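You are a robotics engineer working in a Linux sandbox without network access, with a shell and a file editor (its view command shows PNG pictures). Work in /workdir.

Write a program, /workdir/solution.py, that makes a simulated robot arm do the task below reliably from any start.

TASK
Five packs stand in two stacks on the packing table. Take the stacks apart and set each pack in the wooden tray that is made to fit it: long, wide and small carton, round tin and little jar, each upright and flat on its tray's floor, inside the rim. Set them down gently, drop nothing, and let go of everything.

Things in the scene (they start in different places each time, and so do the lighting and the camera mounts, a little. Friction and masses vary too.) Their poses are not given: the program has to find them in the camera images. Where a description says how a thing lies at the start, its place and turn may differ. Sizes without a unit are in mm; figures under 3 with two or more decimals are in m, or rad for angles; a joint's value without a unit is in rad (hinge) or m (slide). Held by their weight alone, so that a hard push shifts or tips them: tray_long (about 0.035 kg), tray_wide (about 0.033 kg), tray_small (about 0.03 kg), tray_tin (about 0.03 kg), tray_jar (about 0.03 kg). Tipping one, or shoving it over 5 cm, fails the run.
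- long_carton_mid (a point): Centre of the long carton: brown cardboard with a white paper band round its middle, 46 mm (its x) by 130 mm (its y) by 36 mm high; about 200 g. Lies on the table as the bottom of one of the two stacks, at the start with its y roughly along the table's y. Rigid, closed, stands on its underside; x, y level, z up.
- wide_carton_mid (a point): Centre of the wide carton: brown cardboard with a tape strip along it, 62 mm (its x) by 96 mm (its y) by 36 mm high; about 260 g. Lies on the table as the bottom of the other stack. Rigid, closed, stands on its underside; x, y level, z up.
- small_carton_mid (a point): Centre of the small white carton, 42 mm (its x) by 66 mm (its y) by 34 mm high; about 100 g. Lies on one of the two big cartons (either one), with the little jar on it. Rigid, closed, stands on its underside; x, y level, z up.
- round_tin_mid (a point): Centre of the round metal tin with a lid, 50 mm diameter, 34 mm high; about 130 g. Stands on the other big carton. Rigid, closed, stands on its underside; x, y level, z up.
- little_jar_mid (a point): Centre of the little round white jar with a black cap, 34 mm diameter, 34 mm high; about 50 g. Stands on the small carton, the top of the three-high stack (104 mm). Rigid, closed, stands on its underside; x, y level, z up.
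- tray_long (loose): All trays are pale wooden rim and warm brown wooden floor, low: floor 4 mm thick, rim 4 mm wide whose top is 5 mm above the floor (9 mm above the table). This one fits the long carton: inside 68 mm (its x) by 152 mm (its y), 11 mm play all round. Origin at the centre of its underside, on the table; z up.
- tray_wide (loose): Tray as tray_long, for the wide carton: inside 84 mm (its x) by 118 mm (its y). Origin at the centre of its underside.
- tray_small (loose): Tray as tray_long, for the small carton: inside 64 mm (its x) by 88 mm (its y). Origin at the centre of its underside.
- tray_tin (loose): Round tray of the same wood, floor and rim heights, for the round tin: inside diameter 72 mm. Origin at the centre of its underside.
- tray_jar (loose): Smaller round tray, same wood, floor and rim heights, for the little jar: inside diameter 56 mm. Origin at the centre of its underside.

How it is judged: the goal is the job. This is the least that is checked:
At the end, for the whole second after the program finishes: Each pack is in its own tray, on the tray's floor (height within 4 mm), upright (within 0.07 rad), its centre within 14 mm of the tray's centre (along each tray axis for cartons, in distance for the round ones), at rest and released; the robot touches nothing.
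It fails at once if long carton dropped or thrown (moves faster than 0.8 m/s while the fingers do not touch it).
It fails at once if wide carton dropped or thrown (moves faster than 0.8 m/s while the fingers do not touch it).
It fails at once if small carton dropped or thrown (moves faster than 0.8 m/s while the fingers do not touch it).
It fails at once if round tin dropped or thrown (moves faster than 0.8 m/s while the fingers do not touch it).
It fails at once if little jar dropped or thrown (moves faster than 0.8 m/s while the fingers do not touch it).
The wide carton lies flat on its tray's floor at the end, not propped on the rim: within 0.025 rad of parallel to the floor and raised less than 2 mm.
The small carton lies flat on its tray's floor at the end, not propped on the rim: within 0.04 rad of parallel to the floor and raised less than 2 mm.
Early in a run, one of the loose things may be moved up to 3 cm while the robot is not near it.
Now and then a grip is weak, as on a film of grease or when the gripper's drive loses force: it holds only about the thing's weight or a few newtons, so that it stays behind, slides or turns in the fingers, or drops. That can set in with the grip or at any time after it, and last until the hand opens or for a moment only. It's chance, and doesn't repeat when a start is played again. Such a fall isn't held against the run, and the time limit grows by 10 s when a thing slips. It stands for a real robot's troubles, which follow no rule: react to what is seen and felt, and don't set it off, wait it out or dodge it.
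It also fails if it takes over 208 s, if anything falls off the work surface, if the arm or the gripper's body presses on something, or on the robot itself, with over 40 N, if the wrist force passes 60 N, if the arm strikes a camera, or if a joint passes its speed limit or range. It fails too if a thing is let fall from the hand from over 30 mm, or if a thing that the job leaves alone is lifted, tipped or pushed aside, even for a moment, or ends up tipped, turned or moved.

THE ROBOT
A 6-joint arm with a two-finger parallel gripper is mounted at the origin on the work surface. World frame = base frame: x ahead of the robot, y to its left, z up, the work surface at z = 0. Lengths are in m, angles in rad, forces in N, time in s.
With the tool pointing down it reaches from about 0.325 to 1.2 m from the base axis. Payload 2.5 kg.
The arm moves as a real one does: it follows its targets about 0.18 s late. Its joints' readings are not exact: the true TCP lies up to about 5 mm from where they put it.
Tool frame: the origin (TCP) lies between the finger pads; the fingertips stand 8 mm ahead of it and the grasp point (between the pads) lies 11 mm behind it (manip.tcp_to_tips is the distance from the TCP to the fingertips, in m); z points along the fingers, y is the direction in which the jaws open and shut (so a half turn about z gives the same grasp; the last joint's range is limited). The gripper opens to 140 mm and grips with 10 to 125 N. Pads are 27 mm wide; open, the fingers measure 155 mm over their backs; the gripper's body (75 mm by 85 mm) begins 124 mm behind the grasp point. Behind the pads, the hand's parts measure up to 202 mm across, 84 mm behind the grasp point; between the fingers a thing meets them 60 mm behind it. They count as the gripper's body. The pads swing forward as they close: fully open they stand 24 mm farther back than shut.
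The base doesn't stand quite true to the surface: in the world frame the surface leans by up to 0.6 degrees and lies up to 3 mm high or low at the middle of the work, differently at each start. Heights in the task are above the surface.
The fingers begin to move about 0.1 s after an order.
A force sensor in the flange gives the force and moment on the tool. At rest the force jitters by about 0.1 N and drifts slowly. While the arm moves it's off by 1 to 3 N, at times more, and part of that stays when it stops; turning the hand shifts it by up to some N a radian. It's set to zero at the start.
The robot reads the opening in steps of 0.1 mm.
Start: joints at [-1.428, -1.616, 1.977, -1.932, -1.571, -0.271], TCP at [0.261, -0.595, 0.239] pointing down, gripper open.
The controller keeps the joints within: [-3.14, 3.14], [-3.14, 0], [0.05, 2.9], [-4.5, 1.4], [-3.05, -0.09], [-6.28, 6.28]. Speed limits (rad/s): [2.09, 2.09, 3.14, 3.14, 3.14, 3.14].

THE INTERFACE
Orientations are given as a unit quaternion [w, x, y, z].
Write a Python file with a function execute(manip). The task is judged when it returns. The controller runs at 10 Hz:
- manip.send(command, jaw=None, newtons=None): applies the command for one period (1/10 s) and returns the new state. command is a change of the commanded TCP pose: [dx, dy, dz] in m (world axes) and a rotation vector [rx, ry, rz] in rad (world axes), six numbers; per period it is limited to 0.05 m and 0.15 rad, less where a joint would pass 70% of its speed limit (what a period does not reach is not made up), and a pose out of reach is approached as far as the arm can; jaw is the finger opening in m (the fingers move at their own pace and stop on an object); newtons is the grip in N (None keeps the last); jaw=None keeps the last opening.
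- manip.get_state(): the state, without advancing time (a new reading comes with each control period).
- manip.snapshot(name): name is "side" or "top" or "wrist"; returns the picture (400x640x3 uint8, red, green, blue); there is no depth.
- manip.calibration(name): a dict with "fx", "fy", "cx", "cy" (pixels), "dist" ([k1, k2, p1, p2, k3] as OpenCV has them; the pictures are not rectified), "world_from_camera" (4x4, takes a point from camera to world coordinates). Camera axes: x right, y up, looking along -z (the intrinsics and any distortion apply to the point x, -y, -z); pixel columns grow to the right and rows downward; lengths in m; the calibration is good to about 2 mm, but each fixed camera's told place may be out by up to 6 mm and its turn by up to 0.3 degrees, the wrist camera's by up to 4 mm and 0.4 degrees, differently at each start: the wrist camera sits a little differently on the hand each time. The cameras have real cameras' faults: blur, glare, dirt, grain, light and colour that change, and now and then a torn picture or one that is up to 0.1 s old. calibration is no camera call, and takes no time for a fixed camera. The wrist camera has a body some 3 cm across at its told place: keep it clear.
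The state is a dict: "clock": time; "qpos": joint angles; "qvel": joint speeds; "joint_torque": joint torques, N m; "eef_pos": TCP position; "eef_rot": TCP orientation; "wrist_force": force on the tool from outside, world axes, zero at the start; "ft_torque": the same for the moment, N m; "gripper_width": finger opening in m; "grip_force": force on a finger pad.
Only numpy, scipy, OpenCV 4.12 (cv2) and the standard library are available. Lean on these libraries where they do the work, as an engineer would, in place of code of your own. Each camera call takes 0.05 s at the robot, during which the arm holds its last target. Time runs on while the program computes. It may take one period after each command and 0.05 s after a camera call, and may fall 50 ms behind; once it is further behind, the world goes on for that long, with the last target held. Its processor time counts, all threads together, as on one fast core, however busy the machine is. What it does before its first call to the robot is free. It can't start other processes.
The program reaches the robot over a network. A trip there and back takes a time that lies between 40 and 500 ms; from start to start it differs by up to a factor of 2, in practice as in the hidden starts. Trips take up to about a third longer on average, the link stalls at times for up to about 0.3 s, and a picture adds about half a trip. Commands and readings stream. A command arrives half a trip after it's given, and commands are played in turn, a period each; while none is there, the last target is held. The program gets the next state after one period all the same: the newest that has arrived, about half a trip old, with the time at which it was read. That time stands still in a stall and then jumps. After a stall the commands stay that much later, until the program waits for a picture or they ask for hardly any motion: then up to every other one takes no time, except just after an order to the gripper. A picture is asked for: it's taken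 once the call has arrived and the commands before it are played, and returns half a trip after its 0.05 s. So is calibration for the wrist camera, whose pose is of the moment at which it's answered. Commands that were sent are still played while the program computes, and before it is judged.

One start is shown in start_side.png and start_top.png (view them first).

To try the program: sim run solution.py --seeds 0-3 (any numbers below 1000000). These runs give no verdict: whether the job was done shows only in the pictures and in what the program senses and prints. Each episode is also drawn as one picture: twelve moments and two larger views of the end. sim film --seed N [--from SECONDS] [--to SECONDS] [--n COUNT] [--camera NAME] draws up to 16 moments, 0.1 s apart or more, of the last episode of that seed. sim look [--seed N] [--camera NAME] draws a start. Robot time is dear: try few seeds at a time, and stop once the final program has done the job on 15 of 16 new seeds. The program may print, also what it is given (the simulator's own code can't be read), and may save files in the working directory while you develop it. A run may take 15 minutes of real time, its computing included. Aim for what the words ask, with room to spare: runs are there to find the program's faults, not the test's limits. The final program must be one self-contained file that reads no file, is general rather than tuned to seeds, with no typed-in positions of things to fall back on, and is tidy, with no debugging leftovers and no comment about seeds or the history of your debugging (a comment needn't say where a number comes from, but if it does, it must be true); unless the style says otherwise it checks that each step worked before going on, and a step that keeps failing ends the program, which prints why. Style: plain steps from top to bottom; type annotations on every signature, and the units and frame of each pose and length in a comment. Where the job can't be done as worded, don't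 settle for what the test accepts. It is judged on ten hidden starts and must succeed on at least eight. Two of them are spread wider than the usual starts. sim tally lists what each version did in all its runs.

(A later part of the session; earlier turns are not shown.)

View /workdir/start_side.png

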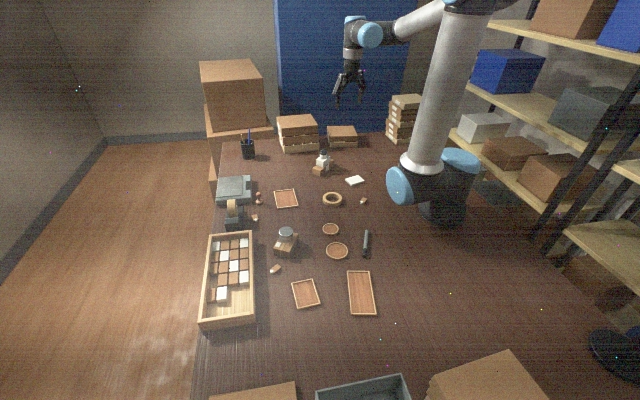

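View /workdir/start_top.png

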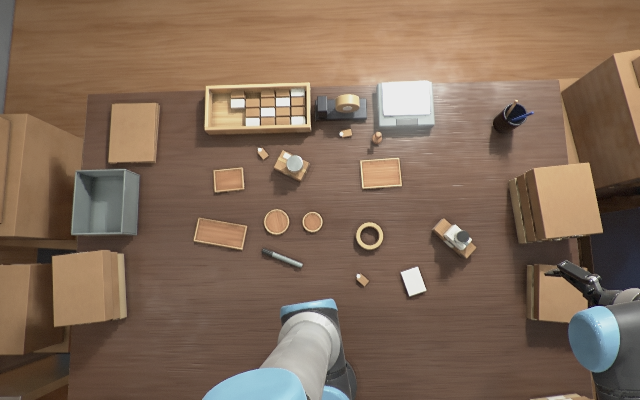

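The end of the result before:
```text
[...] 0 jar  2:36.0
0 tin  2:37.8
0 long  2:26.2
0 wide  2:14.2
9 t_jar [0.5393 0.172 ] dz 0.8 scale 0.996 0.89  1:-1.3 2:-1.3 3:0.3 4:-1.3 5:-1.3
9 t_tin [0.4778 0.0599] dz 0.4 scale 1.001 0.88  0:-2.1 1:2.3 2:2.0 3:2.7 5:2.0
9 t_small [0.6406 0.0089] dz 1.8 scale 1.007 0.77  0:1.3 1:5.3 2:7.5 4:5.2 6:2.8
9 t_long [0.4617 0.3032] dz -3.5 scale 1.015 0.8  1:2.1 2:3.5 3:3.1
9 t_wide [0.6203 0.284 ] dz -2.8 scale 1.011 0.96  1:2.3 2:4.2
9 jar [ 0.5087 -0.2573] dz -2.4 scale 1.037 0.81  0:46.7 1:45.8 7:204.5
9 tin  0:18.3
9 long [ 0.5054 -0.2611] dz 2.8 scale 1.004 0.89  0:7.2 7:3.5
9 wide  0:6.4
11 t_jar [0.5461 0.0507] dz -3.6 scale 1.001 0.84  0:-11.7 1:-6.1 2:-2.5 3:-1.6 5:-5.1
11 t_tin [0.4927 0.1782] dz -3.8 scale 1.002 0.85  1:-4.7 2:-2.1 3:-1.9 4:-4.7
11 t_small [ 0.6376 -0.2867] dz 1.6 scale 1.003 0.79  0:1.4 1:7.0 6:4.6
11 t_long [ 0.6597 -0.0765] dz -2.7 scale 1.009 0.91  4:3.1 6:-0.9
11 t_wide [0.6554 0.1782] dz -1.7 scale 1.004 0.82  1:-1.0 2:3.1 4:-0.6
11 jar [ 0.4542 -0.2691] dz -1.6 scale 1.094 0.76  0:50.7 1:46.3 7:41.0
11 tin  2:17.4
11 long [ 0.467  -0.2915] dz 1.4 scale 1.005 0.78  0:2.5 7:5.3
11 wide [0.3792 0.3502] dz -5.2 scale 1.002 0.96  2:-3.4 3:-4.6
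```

```bash
cd /workdir; cat > solution.py <<'E'
"""Take two stacks of packs apart and set each pack in the tray made for it.

Lengths are in m, angles in rad, forces in N and times in s. Poses are in the
world frame (x ahead of the robot, y to its left, z up) unless a comment says otherwise.
"""
from dataclasses import dataclass, replace
from typing import Any, Callable

import cv2
import numpy as np
from scipy import fft, ndimage, optimize
from scipy.spatial.transform import Rotation

cv2.setNumThreads(1)

Array = np.ndarray
State = dict[str, Any]


class StepFailed(Exception):
    """A step that keeps failing; the message says why."""


# ---------------------------------------------------------------- the things

@dataclass(frozen=True)
class Shape:
    name: str
    length: float  # m, along the thing's heading (the diameter, if round)
    width: float  # m
    height: float  # m
    round: bool
    tint: tuple[float, float, float]  # RGB weights under which it is brighter than its surroundings
    rim: float = 0.0  # m, width of a tray's rim


@dataclass(frozen=True)
class Pose:
    xy: Array  # m, world: centre of the top face
    top: float  # m, world: height of the top face
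    yaw: float  # rad, world: heading of the long side
    score: float = 0.0  # how well the outline was seen, 0 to 1


JAR = Shape("little jar", 0.034, 0.034, 0.034, True, (-0.5, -0.3, -0.2))
TIN = Shape("round tin", 0.050, 0.050, 0.034, True, (0.0, 0.2, 0.8))
SMALL = Shape("small carton", 0.066, 0.042, 0.034, False, (0.0, 0.2, 0.8))
LONG = Shape("long carton", 0.130, 0.046, 0.036, False, (0.3, 0.4, 0.3))
WIDE = Shape("wide carton", 0.096, 0.062, 0.036, False, (0.3, 0.4, 0.3))
PACKS = (JAR, SMALL, TIN, LONG, WIDE)  # top to bottom

PLAY = 0.011  # m, between a centred pack and its tray's rim
RIM = 0.004  # m, width of the rim
FLOOR = 0.004  # m, tray floor above the table
RIM_TOP = 0.009  # m, rim top above the table
TRAYS = {
    pack: Shape(f"tray of the {pack.name}", pack.length + 2 * (PLAY + RIM),
                pack.width + 2 * (PLAY + RIM), RIM_TOP, pack.round, (0.3, 0.4, 0.3), RIM)
    for pack in PACKS
}

AREA_LO = np.array([0.29, -0.58])  # m, world: corners of the part of the table that is searched
AREA_HI = np.array([0.83, 0.58])
AREA_MID = (AREA_LO + AREA_HI) / 2
ALL_YAWS = np.arange(0, np.pi, np.pi / 48)

SURVEY_Z = 0.45  # m, TCP above the table while surveying
TRAVEL_Z = 0.14  # m, TCP above the table while the hand is empty
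CARRY_Z = 0.088  # m, underside of a carried pack above the table
GRIP_Z = 0.020  # m, TCP above the underside of the pack it grips
JAW_PLAY = 0.012  # m, between each open pad and the pack
GRIP_FORCE = 30.0  # N
TOUCH_FORCE = 3.0  # N, rise of the upward force that tells a pack has landed


def turn(yaw: float) -> Array:
    """2x2 rotation by yaw."""
    return np.array([[np.cos(yaw), -np.sin(yaw)], [np.sin(yaw), np.cos(yaw)]])


def nearest_half_turn(yaw: float, reference: float) -> float:
    """The heading, equal to yaw but for half turns, that lies nearest to reference."""
    return reference + (yaw - reference + np.pi / 2) % np.pi - np.pi / 2


def outline(shape: Shape, step: float, inset: float = 0.0) -> tuple[Array, Array]:
    """Points (m, thing's frame) round the top face, and their outward normals."""
    half = np.array([shape.length, shape.width]) / 2 - inset
    if shape.round:
        angles = np.linspace(0, 2 * np.pi, int(2 * np.pi * half[0] / step), endpoint=False)
        normals = np.c_[np.cos(angles), np.sin(angles)]
        return half * normals, normals
    points, normals = [], []
    for normal in np.array([[1.0, 0], [-1, 0], [0, 1], [0, -1]]):
        reach = abs(normal[::-1] @ half) - 0.002
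        along = np.linspace(-reach, reach, int(2 * reach / step))
        points.append(normal * half + along[:, None] * normal[::-1])
        normals.append(np.tile(normal, (len(along), 1)))
    return np.vstack(points), np.vstack(normals)


def edges(shape: Shape, step: float) -> tuple[Array, Array]:
    """Points (m, thing's frame) on the edges seen from above, and the way each gets brighter."""
    outer, outward = outline(shape, step)
    if not shape.rim:
        return outer, -outward
    inner, to_rim = outline(shape, step, shape.rim)
    return np.vstack([outer, inner]), np.vstack([-outward, to_rim])


# ---------------------------------------------------------------- vision

class View:
    """An undistorted picture, the camera that took it, and which pixels show the scene."""

    def __init__(self, image: Array, lens: dict[str, Any], world_from_camera: Array) -> None:
        intrinsics = np.array([[lens["fx"], 0, lens["cx"]], [0, lens["fy"], lens["cy"]], [0, 0, 1]])
        if np.any(lens["dist"]):
            image = cv2.undistort(image, intrinsics, np.asarray(lens["dist"]))
        self.image = image.astype(np.float32)
        self.matrix = intrinsics @ np.diag([1, -1, -1]) @ np.linalg.inv(world_from_camera)[:3]
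        self.clear = np.ones(image.shape[:2], np.uint8)

    def project(self, points: Array) -> Array:
        """Pixels (column, row) of world points (m)."""
        rays = points @ self.matrix[:, :3].T + self.matrix[:, 3]
        return rays[..., :2] / rays[..., 2:]

    def hide(self, corners: Array) -> None:
        """Ignore the pixels covered by the convex body with these corners (m, world)."""
        pixels = self.project(corners).round().astype(np.int32)
        cv2.fillConvexPoly(self.clear, cv2.convexHull(pixels), 0)

    def edge_field(self, shape: Shape, z: float, corner: Array, size: tuple[int, int],
                   cell: float) -> tuple[Array, Array]:
        """Brightness gradients, squashed to at most 1, on a level grid at height z (m, world),
        and which cells are in view. The grid's columns run along x from corner (m, world)."""
        grid = self.matrix @ np.array([[cell, 0, corner[0]], [0, cell, corner[1]], [0, 0, z], [0, 0, 1]])
        flat = cv2.warpPerspective(self.image @ np.float32(shape.tint), grid, size,
                                   flags=cv2.INTER_LINEAR | cv2.WARP_INVERSE_MAP,
                                   borderMode=cv2.BORDER_REPLICATE)
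        clear = cv2.warpPerspective(self.clear, grid, size, flags=cv2.INTER_NEAREST | cv2.WARP_INVERSE_MAP)
        gradient = np.array(np.gradient(cv2.GaussianBlur(flat, (0, 0), 0.8))[::-1])
        strength = np.hypot(*gradient)
        grain = 1.5 + 2.5 * np.median(strength[clear > 0]) if clear.any() else 1.0
        return (gradient * clear / np.hypot(strength, grain)).astype(np.float32), clear.astype(np.float32)


def match(views: list[View], shape: Shape, top: float, lo: Array, hi: Array, cell: float,
          yaws: Array) -> tuple[Array, Array, Array]:
    """Slide the shape's outline over the cells from lo to hi (m, world) at height top (m, world).

    Returns per view and cell: the best score, its yaw, and the share of the thing in view.
    """
    margin = int(np.hypot(shape.length, shape.width) / 2 / cell) + 2
    columns, rows = np.round((hi - lo) / cell).astype(int) + 1
    size = (fft.next_fast_len(columns + 2 * margin, True), fft.next_fast_len(rows + 2 * margin, True))
    fields, clears = zip(*(view.edge_field(shape, top, lo - margin * cell, size, cell) for view in views))
    spectra = fft.rfft2(np.array(fields))
    points, normals = edges(shape, cell / 2)
    best = np.full((len(views), rows, columns), -1, np.float32)
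    best_yaw = np.zeros_like(best)
    for yaw in yaws[:1] if shape.round else yaws:
        kernel = np.zeros((size[1], size[0], 2), np.float32)
        cells = np.round(points @ turn(yaw).T / cell).astype(int) + margin
        np.add.at(kernel, (cells[:, 1], cells[:, 0]), normals @ turn(yaw).T / len(points))
        spectrum = fft.rfft2(kernel.transpose(2, 0, 1)).conj()
        score = fft.irfft2((spectra * spectrum).sum(axis=1), size[::-1])[:, :rows, :columns]
        best_yaw[score > best] = yaw
        best = np.maximum(best, score)
    seen = np.array([cv2.blur(clear, (int(shape.length / cell),) * 2) for clear in clears])
    return best, best_yaw, seen[:, margin:margin + rows, margin:margin + columns]


def peak(scores: Array, lo: Array, cell: float) -> tuple[Array, tuple[int, int]]:
    """Place (m, world) and index of the highest cell of a grid that begins at lo."""
    row, column = np.unravel_index(scores.argmax(), scores.shape)
    return lo + cell * np.array([column, row]), (row, column)


def refine(views: list[View], shape: Shape, guess: Pose) -> Pose:
    """Fit the outline to the nearest edges in the pictures; several views also give its height."""
    points, normals = edges(shape, 0.002)
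    greys = [cv2.GaussianBlur(view.image @ np.float32(shape.tint), (0, 0), 0.7) for view in views]
    start = np.array([*guess.xy, guess.top, guess.yaw, 1.0])  # the last is the apparent scale
    stiffness = np.array([1.0, 1.0, 20.0, 1.0, 10.0])

    def in_world(fit: Array, local: Array) -> Array:
        return np.c_[fit[4] * local @ turn(fit[3]).T + fit[:2], np.full(len(local), fit[2])]

    def misfit(fit: Array, found: list[tuple[View, Array, Array, Array]]) -> Array:
        gaps = [((view.project(in_world(fit, local)) - pixels) * across).sum(axis=1)
                for view, local, pixels, across in found]
        return np.concatenate([*gaps, stiffness * (fit - start)])

    fit = start
    if len(views) == 1:
        stiffness[2] = 1e4
    for reach in (4.0, 2.0):  # pixels
        found = []
        steps = np.arange(-reach - 0.5, reach + 0.6, 0.25)
        for view, grey in zip(views, greys):
            pixels = view.project(in_world(fit, points))
            across = view.project(in_world(fit, points + 1e-3 * normals)) - pixels
            across /= np.linalg.norm(across, axis=1, keepdims=True)
            samples = pixels[:, None] + steps[:, None] * across[:, None]
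            profiles = ndimage.map_coordinates(grey, samples.T[::-1], order=1, mode="nearest").T
            rises = profiles[:, 4:] - profiles[:, :-4]
            at = rises.argmax(axis=1)
            good = ((ndimage.map_coordinates(view.clear, pixels.T[::-1], order=0) > 0)
                    & (rises.max(axis=1) > 3) & (at > 0) & (at < rises.shape[1] - 1))
            found.append((view, points[good], samples[np.arange(len(at)), at + 2][good], across[good]))
        fit = optimize.least_squares(misfit, fit, args=(found,), loss="soft_l1", f_scale=0.5,
                                     x_scale=[0.001, 0.001, 0.003, 0.02, 0.02], max_nfev=15).x
    return Pose(fit[:2], fit[2], fit[3], guess.score)


def locate(view: View, shape: Shape, near: Pose, reach: float, yaws: Array, cell: float = 0.0015) -> Pose:
    """Best pose of the shape within reach (m) of near, at near's height."""
    lo = near.xy - reach
    scores, best_yaw, _ = match([view], shape, near.top, lo, near.xy + reach, cell, yaws)
    xy, index = peak(scores[0], lo, cell)
    return refine([view], shape, Pose(xy, near.top, float(best_yaw[0][index]), float(scores[0][index])))


# ---------------------------------------------------------------- the robot

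class Robot:
    """The arm, hand and cameras. The tool points down; its heading is that of the tool's x axis."""

    def __init__(self, manip: Any) -> None:
        self.manip = manip
        self.lens = manip.calibration("wrist")
        self.state = manip.get_state()
        world_from_tool = self.tool_frame()
        self.tool_from_camera = np.linalg.inv(world_from_tool) @ self.lens["world_from_camera"]
        self.position = world_from_tool[:3, 3]  # m, world: commanded TCP
        self.yaw = float(np.arctan2(world_from_tool[1, 0], world_from_tool[0, 0]))  # commanded heading

    def tool_frame(self) -> Array:
        """4x4 world from tool (m), as last read."""
        frame = np.eye(4)
        frame[:3, :3] = Rotation.from_quat(self.state["eef_rot"], scalar_first=True).as_matrix()
        frame[:3, 3] = self.state["eef_pos"]
        return frame

    def step(self, position: Array, yaw: float, jaw: float | None = None) -> None:
        """Command this TCP position (m, world), heading and opening (m) for one period."""
        command = [*(position - self.position), 0.0, 0.0, yaw - self.yaw]
        self.state = self.manip.send(command, jaw, None if jaw is None else GRIP_FORCE)
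        self.position, self.yaw = position, yaw

    def hold(self, periods: int) -> None:
        for _ in range(periods):
            self.step(self.position, self.yaw)

    def move(self, xy: Array, z: float, yaw: float, speed: float = 0.35, jaw: float | None = None) -> None:
        """Move the TCP smoothly along a line to (xy, z) (m, world), at no more than speed (m/s)."""
        start, shift, start_yaw = self.position, np.array([*xy, z]) - self.position, self.yaw
        distance, angle = np.linalg.norm(shift), abs(yaw - start_yaw)
        seconds = max(1.5 * distance / speed, 1.5 * angle / 1.3, np.sqrt(6 * distance / 1.2), np.sqrt(angle))
        for share in np.linspace(0, 1, max(int(np.ceil(10 * seconds)), 1) + 1)[1:]:
            eased = share * share * (3 - 2 * share)
            self.step(start + eased * shift, start_yaw + eased * (yaw - start_yaw), jaw)
            jaw = None

    def set_jaw(self, opening: float) -> float:
        """Order this opening (m), wait for the fingers to stop, and return the opening (m)."""
        self.step(self.position, self.yaw, opening)
        before = self.state["gripper_width"]
        for _ in range(40):
            last = self.state
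            self.hold(1)
            width = self.state["gripper_width"]
            still = self.state["clock"] > last["clock"] and abs(width - last["gripper_width"]) < 0.0003
            if abs(width - opening) < 0.002 or (still and abs(width - before) > 0.002):
                break
        return self.state["gripper_width"]

    def top_view(self) -> View:
        lens = self.manip.calibration("top")
        return View(self.manip.snapshot("top"), lens, lens["world_from_camera"])

    def wrist_view(self) -> View:
        """A wrist picture taken at rest, with the fingers masked out."""
        self.hold(4)
        image = self.manip.snapshot("wrist")
        self.state = self.manip.get_state()
        frame = self.tool_frame()
        view = View(image, self.lens, frame @ self.tool_from_camera)
        gap = self.state["gripper_width"] / 2
        tip = self.manip.tcp_to_tips - 0.024 * (gap / 0.07) ** 2  # m, tool z
        pad = [(0.017, gap - 0.004, tip + 0.003), (0.017, gap + 0.012, tip + 0.003),
               (0.017, gap - 0.004, tip - 0.065), (0.017, gap + 0.012, tip - 0.065)]
        links = [(0.022, gap, tip - 0.06), (0.022, gap + 0.045, tip - 0.06),
                 (0.022, gap + 0.045, -0.13), (0.022, 0.01, -0.13)]
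        for part in (pad, links):  # m, tool frame: one quarter of each part
            for side in (1, -1):
                corners = np.vstack([np.multiply(part, [front, side, 1]) for front in (1, -1)])
                view.hide(corners @ frame[:3, :3].T + frame[:3, 3])
        return view


# ---------------------------------------------------------------- the steps

@dataclass
class Scene:
    poses: dict[Shape, Pose]  # where each thing was last seen
    plane: Array  # table height (m, world) at AREA_MID, and its slopes along x and y

    def table(self, xy: Array) -> float:
        """Height (m, world) of the table at xy (m, world)."""
        return float(self.plane @ [1.0, *(xy - AREA_MID)])


def disc(radius: float, cell: float) -> Array:
    """Structuring element of this radius (m) on a grid of this cell size (m)."""
    return cv2.getStructuringElement(cv2.MORPH_ELLIPSE, (2 * round(radius / cell) + 1,) * 2)


def agreed_score(views: list[View], shape: Shape, top: float, cell: float) -> Array:
    """Score for the shape over the whole area, averaged over the views that show each place."""
    scores, _, seen = match(views, shape, top, AREA_LO, AREA_HI, cell, ALL_YAWS)
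    weights = np.clip(5 * (seen - 0.8), 0, 1)
    spread = np.array([cv2.dilate(score, disc(0.007, cell)) for score in scores])
    return (spread * weights).sum(axis=0) / (weights.sum(axis=0) + 0.3)


def survey(robot: Robot) -> Scene:
    """Find the trays, the stacks and the table's plane from above."""
    cell = 0.0025
    views = [robot.top_view()]
    for y in (-0.27, 0.0, 0.27):
        robot.move(np.array([AREA_MID[0], y]), SURVEY_Z, 0.0, speed=0.45)
        views.append(robot.wrist_view())

    poses = {}
    free = np.ones(np.round((AREA_HI - AREA_LO) / cell).astype(int)[::-1] + 1, np.float32)

    def claim(shape: Shape, scores: Array, top: float) -> None:
        xy, (row, column) = peak(scores * free, AREA_LO, cell)
        poses[shape] = Pose(xy, top, 0.0, float(scores[row, column]))
        cv2.circle(free, (int(column), int(row)), round((shape.length / 2 + 0.01) / cell), 0, -1)

    for pack in (LONG, WIDE, SMALL, TIN, JAR):
        claim(TRAYS[pack], agreed_score(views, TRAYS[pack], RIM_TOP, cell), RIM_TOP)
    tops = {LONG: LONG.height, WIDE: WIDE.height, TIN: LONG.height + TIN.height,
            SMALL: LONG.height + SMALL.height, JAR: LONG.height + SMALL.height + JAR.height}
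    scores = {pack: agreed_score(views, pack, tops[pack], cell) * free for pack in PACKS}
    below = {pack: cv2.dilate(scores[pack], disc(0.03, cell)) for pack in (SMALL, LONG, WIDE)}
    either = np.maximum(below[LONG], below[WIDE])
    claim(JAR, (2 * scores[JAR] + below[SMALL] + either) / 4, tops[JAR])
    cv2.circle(free, tuple(int(v) for v in (poses[JAR].xy - AREA_LO) / cell), round(0.06 / cell), 0, -1)
    claim(TIN, (2 * scores[TIN] + either) / 3, tops[TIN])

    def under(pack: Shape, upper: Shape) -> Pose:
        around = np.zeros_like(free)
        cv2.circle(around, tuple(int(v) for v in (poses[upper].xy - AREA_LO) / cell), round(0.04 / cell), 1, -1)
        xy, index = peak(scores[pack] * around, AREA_LO, cell)
        return Pose(xy, tops[pack], 0.0, float(scores[pack][index]))

    poses[SMALL] = under(SMALL, JAR)
    poses[LONG], poses[WIDE] = max((under(LONG, JAR), under(WIDE, TIN)), (under(LONG, TIN), under(WIDE, JAR)),
                                   key=lambda pair: pair[0].score + pair[1].score)

    rows, rises = [[0, 0.3, 0], [0, 0, 0.3], [0.2, 0, 0]], [0.0, 0.0, 0.0]  # expect a level table at 0
    for shape, rough in poses.items():
        sights = [(view, locate(view, shape, rough, 0.016, ALL_YAWS, 0.002)) for view in views[1:]]
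        sights = [(view, pose) for view, pose in sights if pose.score > 0.55]
        if sights:
            best = max((pose for _, pose in sights), key=lambda pose: pose.score)
            middle = np.mean([pose.xy for _, pose in sights], axis=0)
            poses[shape] = refine([view for view, _ in sights], shape, replace(best, xy=middle))
        if len(sights) > 1:
            rows.append([1.0, *(poses[shape].xy - AREA_MID)])
            rises.append(poses[shape].top - rough.top)
        print(shape.name, rough.score, len(sights), poses[shape], poses[shape].top - rough.top)
        poses[shape] = replace(poses[shape], top=rough.top)
    plane = optimize.least_squares(lambda p: np.array(rows) @ p - rises, np.zeros(3),
                                   loss="soft_l1", f_scale=0.0015).x
    scene = Scene(poses, plane)
    for shape, pose in poses.items():
        poses[shape] = replace(pose, top=pose.top + scene.table(pose.xy))
    print("plane", plane)
    return scene


def grip_yaw(robot: Robot, pack: Shape, pose: Pose) -> float:
    """The heading nearest the hand's at which the jaws close across the pack's width."""
    reference = float(np.clip(robot.yaw, -np.pi / 2, np.pi / 2))
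    return reference if pack.round else nearest_half_turn(pose.yaw, reference)


def execute(manip: Any) -> None:
    robot = Robot(manip)
    scene = survey(robot)
    for pack in PACKS:
        tray = TRAYS[pack]
        pose = scene.poses[pack]
        yaw = grip_yaw(robot, pack, pose)
        robot.move(pose.xy - turn(yaw) @ [0.065, 0], pose.top + 0.1, yaw, jaw=pack.width + 2 * JAW_PLAY)
        pose = locate(robot.wrist_view(), pack, pose, 0.045, ALL_YAWS)
        print(robot.state["clock"], pack.name, pose, pose.xy - scene.poses[pack].xy)
        yaw = grip_yaw(robot, pack, pose)
        grip_z = pose.top - pack.height + GRIP_Z
        robot.move(pose.xy, pose.top + 0.025, yaw)
        robot.move(pose.xy, grip_z, yaw, speed=0.1)
        robot.hold(2)
        print("width", robot.set_jaw(0.0), robot.state["grip_force"], robot.state["wrist_force"])
        carry = scene.table(pose.xy) + CARRY_Z + GRIP_Z
        robot.move(pose.xy, carry, yaw, speed=0.15)
        goal = scene.poses[tray]
        yaw = grip_yaw(robot, pack, goal)
        side = np.sign((turn(yaw).T @ (AREA_MID - goal.xy))[1])
        robot.move(goal.xy + turn(yaw) @ [-0.05, 0.1 * side], scene.table(goal.xy) + CARRY_Z + GRIP_Z, yaw, speed=0.3)
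        view = robot.wrist_view()
        held = locate(view, pack, Pose(robot.position[:2], robot.position[2] - GRIP_Z + pack.height, yaw), 0.015,
                      yaw + np.arange(-0.06, 0.07, 0.02), 0.001)
        offset = turn(yaw).T @ (held.xy - robot.position[:2])
        goal = locate(view, tray, goal, 0.045, ALL_YAWS)
        print(robot.state["clock"], "held", offset, held.yaw - yaw, held.score, robot.state["gripper_width"], goal, goal.xy - scene.poses[tray].xy)
        yaw = grip_yaw(robot, pack, goal)
        rest = scene.table(goal.xy) + FLOOR + GRIP_Z
        robot.move(goal.xy, robot.position[2] - 0.02, yaw, speed=0.25)
        robot.move(goal.xy, rest + 0.008, yaw, speed=0.12)
        robot.hold(4)
        base = robot.state["wrist_force"][2]
        while robot.position[2] > rest - 0.006 and robot.state["wrist_force"][2] - base < TOUCH_FORCE:
            robot.step(robot.position - [0, 0, 0.0005], yaw)
        print("touch", robot.state["eef_pos"][2] - rest, robot.position[2] - rest, robot.state["wrist_force"][2] - base)
        robot.hold(5)
        robot.set_jaw(pack.width + 2 * 0.008)
        robot.move(goal.xy, rest + 0.05, yaw, speed=0.2)
        robot.move(goal.xy - turn(yaw) @ [0.065, 0], scene.table(goal.xy) + TRAVEL_Z, yaw)
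        placed = locate(robot.wrist_view(), pack, replace(goal, top=rest - GRIP_Z + pack.height), 0.025, ALL_YAWS)
        print(robot.state["clock"], "placed", turn(yaw).T @ (placed.xy - goal.xy), placed.score)
E
cat > dev.py <<'E'
import pickle, time, traceback, sys, types, os
import numpy as np
np.set_printoptions(precision=4,suppress=True,linewidth=200)
sol=types.ModuleType('sol'); sys.modules['sol']=sol
exec(compile(open('/workdir/solution.py').read(),'solution.py','exec'),sol.__dict__)
class Rec:
    def __init__(s,m): s.m=m; s.tcp_to_tips=m.tcp_to_tips; s.shots=[]; s.log=[]; s.cal={}
    def send(s,c,jaw=None,newtons=None):
        st=s.m.send(c,jaw,newtons); s.log.append((np.array(c),jaw,st)); return st
    def get_state(s): return s.m.get_state()
    def calibration(s,n):
        c=s.m.calibration(n); s.cal.setdefault(n,(c,s.m.get_state())); return c
    def snapshot(s,n):
        im=s.m.snapshot(n); s.shots.append((n,im,s.m.get_state(),len(s.log))); return im
def execute(manip):
    r=Rec(manip)
    try: sol.execute(r)
    except Exception: print(traceback.format_exc()); raise
    finally: pickle.dump((r.shots,r.log,r.cal),open(f'/workdir/data/tmp_{os.getpid()}.pkl','wb'))
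E
cat > go.sh <<'E'
#!/bin/bash
# usage: go.sh seed...
for s in "$@"; do sim run ${PROG:-dev.py} --seeds $s | tee data/r_$s.txt; mv data/tmp_*.pkl data/r_$s.pkl; done
E
chmod +x go.sh; time ./go.sh 0
```

```text
seed 0: ran (88.66 s, 2.13 s of it while the program computed)
  peaks (forces smoothed over 0.04 s; joint_speed as a share of its limit): {'wrist_N': 39.85, 'joint_speed': 0.5}
  printed:
    tray of the long carton 0.6137088537216187 2 Pose(xy=array([ 0.6694, -0.1507]), top=np.float64(0.01511038932324618), yaw=np.float64(1.2220414442281857), score=0.8217155337333679) 0.006110389323246181
    tray of the wide carton 0.645083487033844 2 Pose(xy=array([ 0.5267, -0.282 ]), top=np.float64(0.0682555080610157), yaw=np.float64(1.3366083996471185), score=0.7900651097297668) 0.0592555080610157
    tray of the small carton 0.7538971900939941 3 Pose(xy=array([0.6768, 0.0782]), top=np.float64(0.01291227019929119), yaw=np.float64(1.5152854168262206), score=0.9706488847732544) 0.00391227019929119
    tray of the round tin 0.7048601508140564 3 Pose(xy=array([ 0.5838, -0.071 ]), top=np.float64(0.010666962258120104), yaw=np.float64(-0.09812305480185268), score=0.9115673899650574) 0.0016669622581201044
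    tray of the little jar 0.6830219030380249 3 Pose(xy=array([0.5697, 0.1312]), top=np.float64(0.010903144907052601), yaw=np.float64(-0.357255276393047), score=0.966319739818573) 0.0019031449070526021
    little jar 0.7424893379211426 1 Pose(xy=array([0.4356, 0.1997]), top=np.float64(0.10400014394699145), yaw=np.float64(1.4406543372546843), score=0.9240635633468628) 1.439469914377156e-07
    round tin 0.7404277324676514 2 Pose(xy=array([0.4604, 0.3975]), top=np.float64(0.07618306210934224), yaw=np.float64(-0.45215276163453755), score=0.948433518409729) 0.006183062109342233
    small carton 0.6000292301177979 2 Pose(xy=array([0.4331, 0.1958]), top=np.float64(0.05870291491298588), yaw=np.float64(0.07583425887175364), score=0.5891072154045105) -0.011297085087014123
    long carton 0.5893444418907166 1 Pose(xy=array([0.4424, 0.3962]), top=np.float64(0.03600017914162634), yaw=np.float64(0.011982325562351898), score=0.7648707032203674) 1.7914162634552477e-07
    wide carton 0.7333595752716064 2 Pose(xy=array([0.4319, 0.1996]), top=np.float64(0.01446353069847199), yaw=np.float64(0.500178964374804), score=0.8561232089996338) -0.021536469301528006
    plane [ 0.0032  0.0051 -0.0098]
    10.925 little jar Pose(xy=array([0.4359, 0.1985]), top=np.float64(0.10462585092112026), yaw=np.float64(-0.1981119437006692), score=0.9705865979194641) [ 0.0003 -0.0012]
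    width 0.032208 29.601250675307256 [-7.0699 -2.7737  5.4464]
    15.125 held [-0.0037 -0.0003] -0.356987919246699 0.32153207063674927 0.032076 Pose(xy=array([0.5694, 0.1308]), top=np.float64(0.0109827284421025), yaw=np.float64(-0.1232522684061066), score=0.9759969115257263) [-0.0004 -0.0005]
    touch -0.0007846235199908125 -0.0030000000000000096 10.592131516844987
    22.15 placed [0.0021 0.0003] 0.6383881568908691
    23.725 small carton Pose(xy=array([0.4373, 0.1993]), top=np.float64(0.07065101179582223), yaw=np.float64(0.02639920480452), score=0.8518019318580627) [0.0042 0.0035]
    width 0.040788000000000005 30.45424461364746 [-11.7944  -3.1755  15.3325]
    29.2917 held [-0.002   0.0007] -0.020365379842524067 0.39045432209968567 0.040788000000000005 Pose(xy=array([0.6799, 0.0737]), top=np.float64(0.012050128565987353), yaw=np.float64(1.5211416178412156), score=0.96841961145401) [ 0.0032 -0.0045]
    touch -0.00105426782001369 -0.0035000000000000135 8.328779708584314
    36.4583 placed [-0.0006 -0.0018] 0.9794842600822449
    38.8083 round tin Pose(xy=array([0.4626, 0.3921]), top=np.float64(0.06880386531358497), yaw=np.float64(0.08163408722545078), score=0.7707222700119019) [ 0.0021 -0.0054]
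    width 0.048576 29.84242872297102 [-6.551  -9.8777  6.724 ]
    44.8083 held [-0.0037 -0.    ] 0.053361232304835804 0.39291462302207947 0.048576 Pose(xy=array([ 0.5859, -0.0753]), top=np.float64(0.01304657656118238), yaw=np.float64(-0.015271200414980687), score=0.9704712629318237) [ 0.002  -0.0043]
    touch -0.003965502345154321 -0.006000000000000012 0.37861978375519156
    52.4667 placed [-0.      0.0003] 0.9736730456352234
    55.675 long carton Pose(xy=array([0.448 , 0.3965]), top=np.float64(0.034725372796600734), yaw=np.float64(0.01264014518615606), score=0.919015645980835) [0.0055 0.0004]
    width 0.045012 30.278179943561554 [-6.9662 -3.252   5.0737]
    62.45 held [-0.006  -0.0001] 0.00557334558980771 0.34522852301597595 0.045012 Pose(xy=array([ 0.6704, -0.1547]), top=np.float64(0.014267407434352394), yaw=np.float64(1.222484742239868), score=0.8213446736335754) [ 0.001  -0.0039]
    touch -0.004041264720116056 -0.006000000000000009 -0.800693917370846
    70.0833 placed [-0.0013 -0.0003] 0.9294989705085754
    72.9 wide carton Pose(xy=array([0.4375, 0.1992]), top=np.float64(0.036607770831606955), yaw=np.float64(0.5151523449390444), score=0.8549100160598755) [ 0.0056 -0.0004]
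    width 0.060852 30.894498825073242 [-8.7536 -4.4677  5.8764]
    79.4333 held [-0.0029 -0.    ] -0.005183966889666047 0.3765835165977478 0.060852 Pose(xy=array([ 0.524 , -0.2824]), top=np.float64(0.014833986088660616), yaw=np.float64(1.3453498530678327), score=0.786016583442688) [-0.0028 -0.0004]
    touch -0.00419369834925799 -0.006000000000000009 0.21455746268393394
    87.2917 placed [-0.001   0.0003] 0.9583423137664795
seed 0 drawn, picture: /workdir/pics/film_5_0.png
1 run

real	1m23.620s
user	0m0.038s
sys	0m0.006s
```

View /workdir/pics/film_5_0.png

```bash
cd /workdir; cat > shots.py <<'E'
import pickle,cv2,numpy as np,sys
shots,log,cal=pickle.load(open(f'data/r_{sys.argv[1]}.pkl','rb'))
a=int(sys.argv[2]) if len(sys.argv)>2 else 0; b=int(sys.argv[3]) if len(sys.argv)>3 else 99
ims=[]
for i,(n,im,s,k) in list(enumerate(shots))[a:b]:
    im=im[...,::-1].copy(); cv2.putText(im,f'{i} t={s["clock"]:.1f}',(5,20),0,.7,(0,255,0),2); ims.append(im)
nc=3 if len(ims)<=15 else 4
while len(ims)%nc: ims.append(ims[0]*0)
m=np.vstack([np.hstack(ims[i:i+nc]) for i in range(0,len(ims),nc)])
cv2.imwrite('m.png',m)
E
python3 shots.py 0 4
cat > lg.py <<'E'
import pickle,numpy as np,sys
np.set_printoptions(precision=2,suppress=True,linewidth=200)
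shots,log,cal=pickle.load(open(f'data/r_{sys.argv[1]}.pkl','rb'))
for c,j,s in log:
    if float(sys.argv[2])<s['clock']<float(sys.argv[3]): print('%.2f'%s['clock'],'dz %.1f'%(c[2]*1000),j,s['eef_pos']*1000,s['wrist_force'],s['ft_torque'],'w %.1f'%(s['gripper_width']*1000),'g %.1f'%s['grip_force'])
E
python3 lg.py 0 25 28; echo; python3 lg.py 0 31 35
```

View /workdir/m.png

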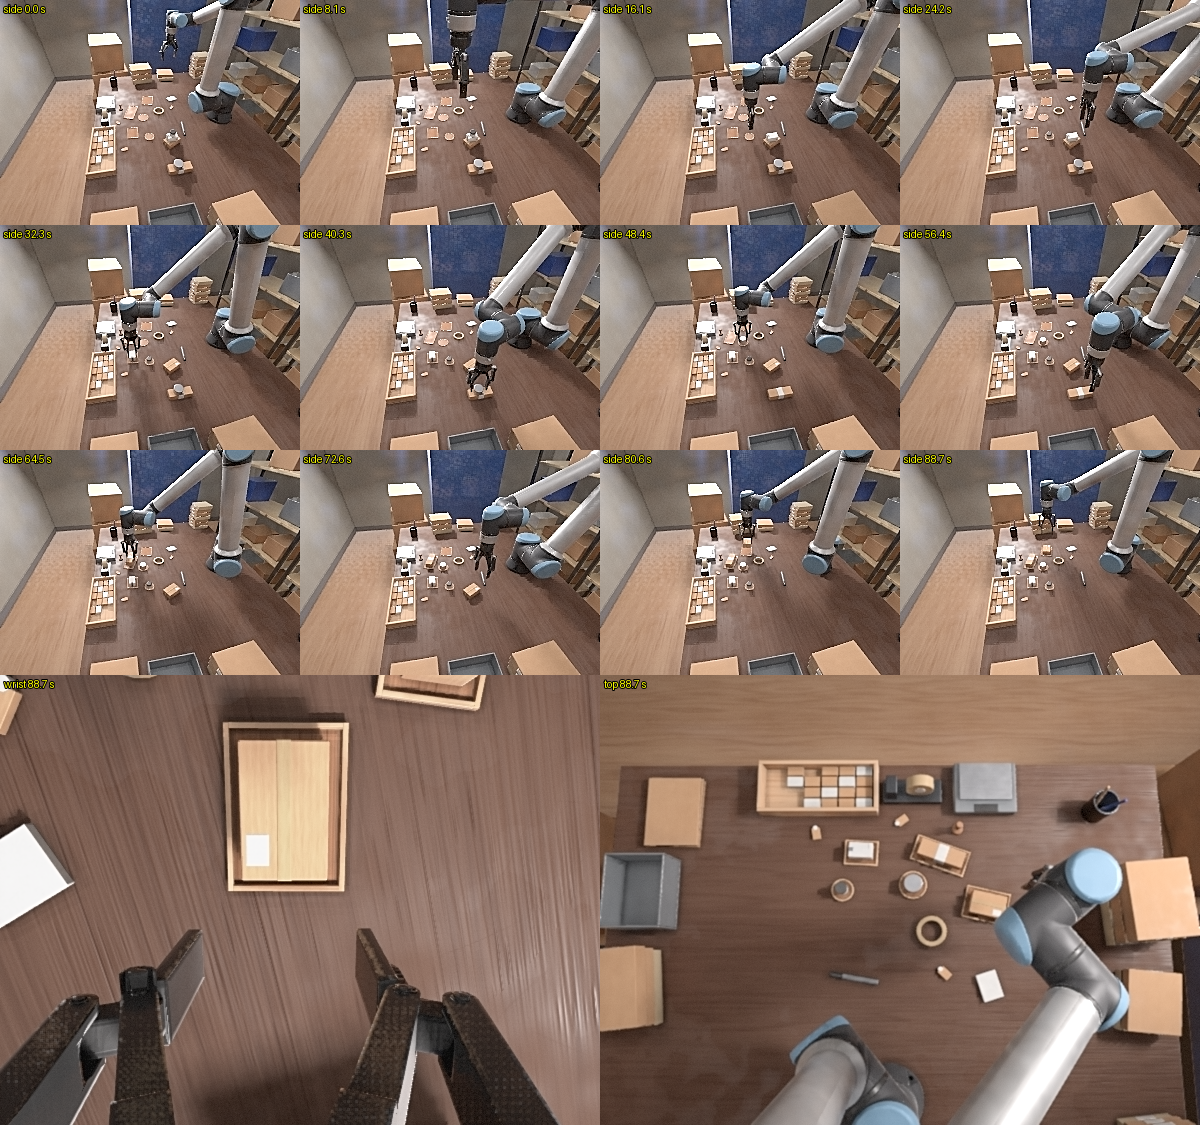

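```text
25.04 dz -7.2 None [435.05 198.95  96.97] [-5.7  -2.78 -0.4 ] [-0.07  0.14  0.05] w 66.0 g 0.0
25.15 dz -2.9 None [436.69 199.16  91.3 ] [-6.05 -2.61  0.32] [-0.05  0.16  0.05] w 66.0 g 0.0
25.26 dz 0.0 None [437.25 199.24  83.4 ] [-5.74 -3.15  0.47] [-0.06  0.18  0.05] w 66.0 g 0.0
25.36 dz 0.0 None [437.37 199.26  74.85] [-6.28 -2.39  0.16] [-0.06  0.17  0.05] w 66.0 g 0.0
25.41 dz 0.0 0.0 [437.37 199.26  70.65] [-5.82 -1.58 -0.09] [-0.05  0.16  0.05] w 66.0 g 0.0
25.53 dz 0.0 None [437.23 199.24  62.24] [-6.13 -2.71 -0.24] [-0.06  0.19  0.06] w 66.0 g 0.0
25.65 dz 0.0 None [437.19 199.24  58.46] [-5.88 -2.38 -0.11] [-0.06  0.17  0.04] w 66.0 g 0.0
25.74 dz 0.0 None [437.22 199.24  57.34] [-5.87 -2.13  0.49] [-0.06  0.18  0.05] w 52.0 g 0.0
25.78 dz 0.0 None [437.24 199.25  57.09] [-7.59 -1.91  7.88] [ 0.08  0.54 -0.04] w 41.7 g 5.7
25.78 dz 0.0 None [437.24 199.25  57.09] [-7.59 -1.91  7.88] [ 0.08  0.54 -0.04] w 41.7 g 5.7
26.06 dz 0.0 None [437.73 199.3   57.18] [-11.92  -3.26  15.55] [-0.24  2.27  0.06] w 40.8 g 30.4
26.14 dz 0.0 None [437.75 199.3   57.18] [-11.79  -3.18  15.33] [-0.24  2.28  0.05] w 40.8 g 30.5
26.24 dz 3.9 None [437.75 199.3   57.18] [-11.99  -3.21  15.51] [-0.24  2.3   0.06] w 40.8 g 30.5
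26.35 dz 9.6 None [437.75 199.3   57.18] [-11.81  -3.17  15.57] [-0.24  2.31  0.06] w 40.8 g 30.5
26.46 dz 12.5 None [437.57 199.29  57.36] [-5.98 -2.4  -1.11] [-0.07  0.18  0.05] w 40.8 g 29.6
26.56 dz 12.5 None [437.05 199.23  59.53] [-5.91 -2.09 -2.19] [-0.06  0.19  0.05] w 40.8 g 29.6
26.63 dz 9.6 None [437.02 199.23  63.96] [-6.36 -1.84 -2.47] [-0.07  0.19  0.05] w 40.8 g 29.6
26.74 dz 3.9 None [437.16 199.24  73.99] [-6.33 -2.86 -2.12] [-0.07  0.17  0.05] w 40.8 g 29.6
26.86 dz 0.0 None [437.37 199.26  87.06] [-7.21 -2.32 -1.56] [-0.08  0.18  0.05] w 40.8 g 29.6
26.92 dz 0.1 None [437.44 199.27  93.31] [-6.02 -1.85 -1.44] [-0.07  0.18  0.05] w 40.8 g 29.6
26.92 dz 0.1 None [437.44 199.27  93.31] [-6.02 -1.85 -1.44] [-0.07  0.18  0.05] w 40.8 g 29.6
27.15 dz 0.1 None [438.02 198.53 106.7 ] [-5.64 -2.67 -1.28] [-0.07  0.17  0.05] w 40.8 g 29.6
27.26 dz 0.2 None [438.31 198.02 107.96] [-5.79 -1.73 -1.81] [-0.01  0.21  0.04] w 40.8 g 29.6
27.33 dz 0.2 None [439.04 197.09 108.29] [-6.05 -1.56 -2.17] [-0.    0.23  0.05] w 40.8 g 29.6
27.41 dz 0.2 None [440.77 194.94 108.46] [-6.48 -1.96 -1.24] [0.02 0.24 0.04] w 40.8 g 29.6
27.54 dz 0.2 None [446.65 187.9  108.67] [-6.13 -2.13 -1.46] [-0.    0.24  0.06] w 40.8 g 29.6
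27.65 dz 0.2 None [453.75 179.42 108.8 ] [-7.3  -3.01 -0.93] [-0.04  0.25  0.06] w 40.8 g 29.6
27.76 dz 0.2 None [462.58 168.86 108.99] [-7.35 -2.7  -0.87] [-0.08  0.25  0.06] w 40.8 g 29.6
27.85 dz 0.2 None [471.14 158.62 109.16] [-8.26 -4.24 -0.89] [-0.1   0.25  0.08] w 40.8 g 29.6
27.96 dz 0.2 None [482.21 145.34 109.38] [-6.69 -4.97 -1.68] [-0.13  0.24  0.08] w 40.8 g 29.6

31.09 dz 0.0 None [679.79  73.75  45.79] [ -4.71 -10.03  -1.65] [-0.32  0.15  0.11] w 40.8 g 29.6
31.18 dz 0.0 None [679.68  73.76  39.94] [-4.45 -9.78 -1.76] [-0.32  0.12  0.1 ] w 40.8 g 29.6
31.27 dz -0.5 None [679.65  73.77  37.12] [-4.11 -9.67 -2.34] [-0.33  0.11  0.11] w 40.8 g 29.6
31.38 dz -0.5 None [679.73  73.76  35.62] [-4.4  -9.75 -1.48] [-0.33  0.12  0.1 ] w 40.8 g 29.6
31.46 dz -0.5 None [679.77  73.76  35.27] [-4.6  -9.8  -1.22] [-0.32  0.13  0.11] w 40.8 g 29.6
31.58 dz -0.5 None [679.81  73.76  34.85] [-4.62 -9.86 -1.35] [-0.33  0.13  0.1 ] w 40.8 g 29.6
31.66 dz -0.5 None [679.81  73.75  34.53] [-4.55 -9.8  -1.29] [-0.33  0.13  0.11] w 40.8 g 29.6
31.77 dz -0.5 None [679.81  73.76  33.98] [-4.46 -9.91 -0.97] [-0.32  0.13  0.11] w 40.8 g 29.6
31.82 dz -0.5 None [679.81  73.76  33.77] [-4.3  -9.86 -0.91] [-0.33  0.13  0.11] w 40.8 g 29.6
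31.82 dz -0.5 None [679.81  73.76  33.77] [-4.3  -9.86 -0.91] [-0.33  0.13  0.11] w 40.8 g 29.6
32.08 dz -0.5 None [679.81  73.75  32.5 ] [-4.26 -9.77 -0.96] [-0.32  0.12  0.11] w 40.8 g 29.6
32.19 dz -0.5 None [679.8   73.76  32.1 ] [-4.53 -9.89 -0.94] [-0.33  0.12  0.11] w 40.8 g 29.6
32.27 dz -0.5 None [679.82  73.75  31.79] [-4.56 -9.94 -1.23] [-0.33  0.13  0.1 ] w 40.8 g 29.6
32.38 dz -0.5 None [679.81  73.75  31.3 ] [-4.48 -9.76 -1.12] [-0.32  0.13  0.1 ] w 40.8 g 29.6
32.49 dz -0.5 None [679.81  73.75  30.77] [-4.49 -9.5  -1.21] [-0.33  0.13  0.11] w 40.8 g 29.6
32.54 dz -0.5 None [679.81  73.75  30.53] [-4.68 -9.81 -1.04] [-0.33  0.13  0.1 ] w 40.8 g 29.6
32.68 dz -0.5 None [679.81  73.76  29.83] [ -4.64 -10.22  -0.86] [-0.34  0.13  0.11] w 40.8 g 29.6
32.78 dz -0.5 None [679.81  73.75  29.33] [ -4.75 -10.16  -0.56] [-0.33  0.14  0.11] w 40.8 g 29.6
32.86 dz -0.5 None [679.81  73.75  28.95] [-4.98 -9.91 -0.92] [-0.33  0.15  0.11] w 40.8 g 29.6
32.98 dz -0.5 None [679.81  73.76  28.33] [-5.04 -9.97 -0.64] [-0.33  0.16  0.11] w 40.8 g 29.6
33.09 dz -0.5 None [679.81  73.76  27.78] [-4.75 -9.76 -0.7 ] [-0.33  0.15  0.11] w 40.8 g 29.6
33.19 dz -0.5 None [679.81  73.76  27.28] [-4.4  -9.82 -0.55] [-0.33  0.14  0.11] w 40.8 g 29.6
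33.27 dz -0.5 None [679.81  73.76  26.91] [-4.37 -9.98 -0.83] [-0.33  0.14  0.11] w 40.8 g 29.6
33.38 dz -0.5 None [679.81  73.75  26.37] [-4.51 -9.63 -0.68] [-0.31  0.14  0.1 ] w 40.8 g 29.6
33.49 dz -0.5 None [680.08  73.72  26.06] [-6.14 -9.11  6.57] [-0.31  0.58  0.1 ] w 40.8 g 30.2
33.59 dz 0.0 None [680.46  73.66  25.94] [-7.12 -9.23 12.2 ] [-0.34  0.89  0.11] w 40.8 g 30.8
33.68 dz 0.0 None [680.8   73.61  25.84] [-8.36 -9.31 17.72] [-0.32  1.28  0.12] w 40.8 g 31.3
33.74 dz 0.0 None [681.02  73.58  25.79] [-9.38 -9.34 20.88] [-0.3   1.53  0.12] w 40.8 g 31.6
33.88 dz 0.0 None [681.5   73.51  25.68] [-10.74  -9.3   28.53] [-0.26  2.02  0.13] w 40.8 g 32.2
33.98 dz 0.0 None [681.69  73.48  25.64] [-11.23  -9.19  30.5 ] [-0.26  2.15  0.12] w 40.8 g 32.4
34.08 dz 0.0 0.058 [681.77  73.48  25.64] [-11.18  -9.21  31.01] [-0.25  2.19  0.13] w 40.8 g 32.4
34.14 dz 0.0 None [681.78  73.47  25.64] [-11.45  -9.45  31.14] [-0.25  2.21  0.12] w 40.8 g 32.4
34.27 dz 0.0 None [681.8   73.47  25.64] [-11.48  -9.38  31.34] [-0.25  2.25  0.12] w 40.8 g 32.4
34.39 dz 0.0 None [680.06  73.73  23.85] [ -4.52 -10.29  -0.29] [-0.33  0.14  0.11] w 57.9 g 0.0
34.39 dz 4.0 None [680.06  73.73  23.85] [ -4.52 -10.29  -0.29] [-0.33  0.14  0.11] w 57.9 g 0.0
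34.59 dz 9.9 None [679.92  73.74  23.61] [ -4.31 -10.28   0.06] [-0.34  0.12  0.11] w 57.9 g 0.0
34.68 dz 12.9 None [679.92  73.74  23.64] [ -4.1  -10.47   0.01] [-0.33  0.12  0.1 ] w 57.9 g 0.0
34.77 dz 12.9 None [679.82  73.74  24.64] [-3.89 -9.95 -0.25] [-0.34  0.12  0.11] w 57.9 g 0.0
34.89 dz 9.9 None [679.73  73.75  29.96] [-4.62 -8.98 -0.91] [-0.33  0.12  0.11] w 57.9 g 0.0
34.99 dz 4.0 None [679.81  73.74  38.85] [ -4.73 -10.02  -1.56] [-0.31  0.13  0.1 ] w 57.9 g 0.0
```

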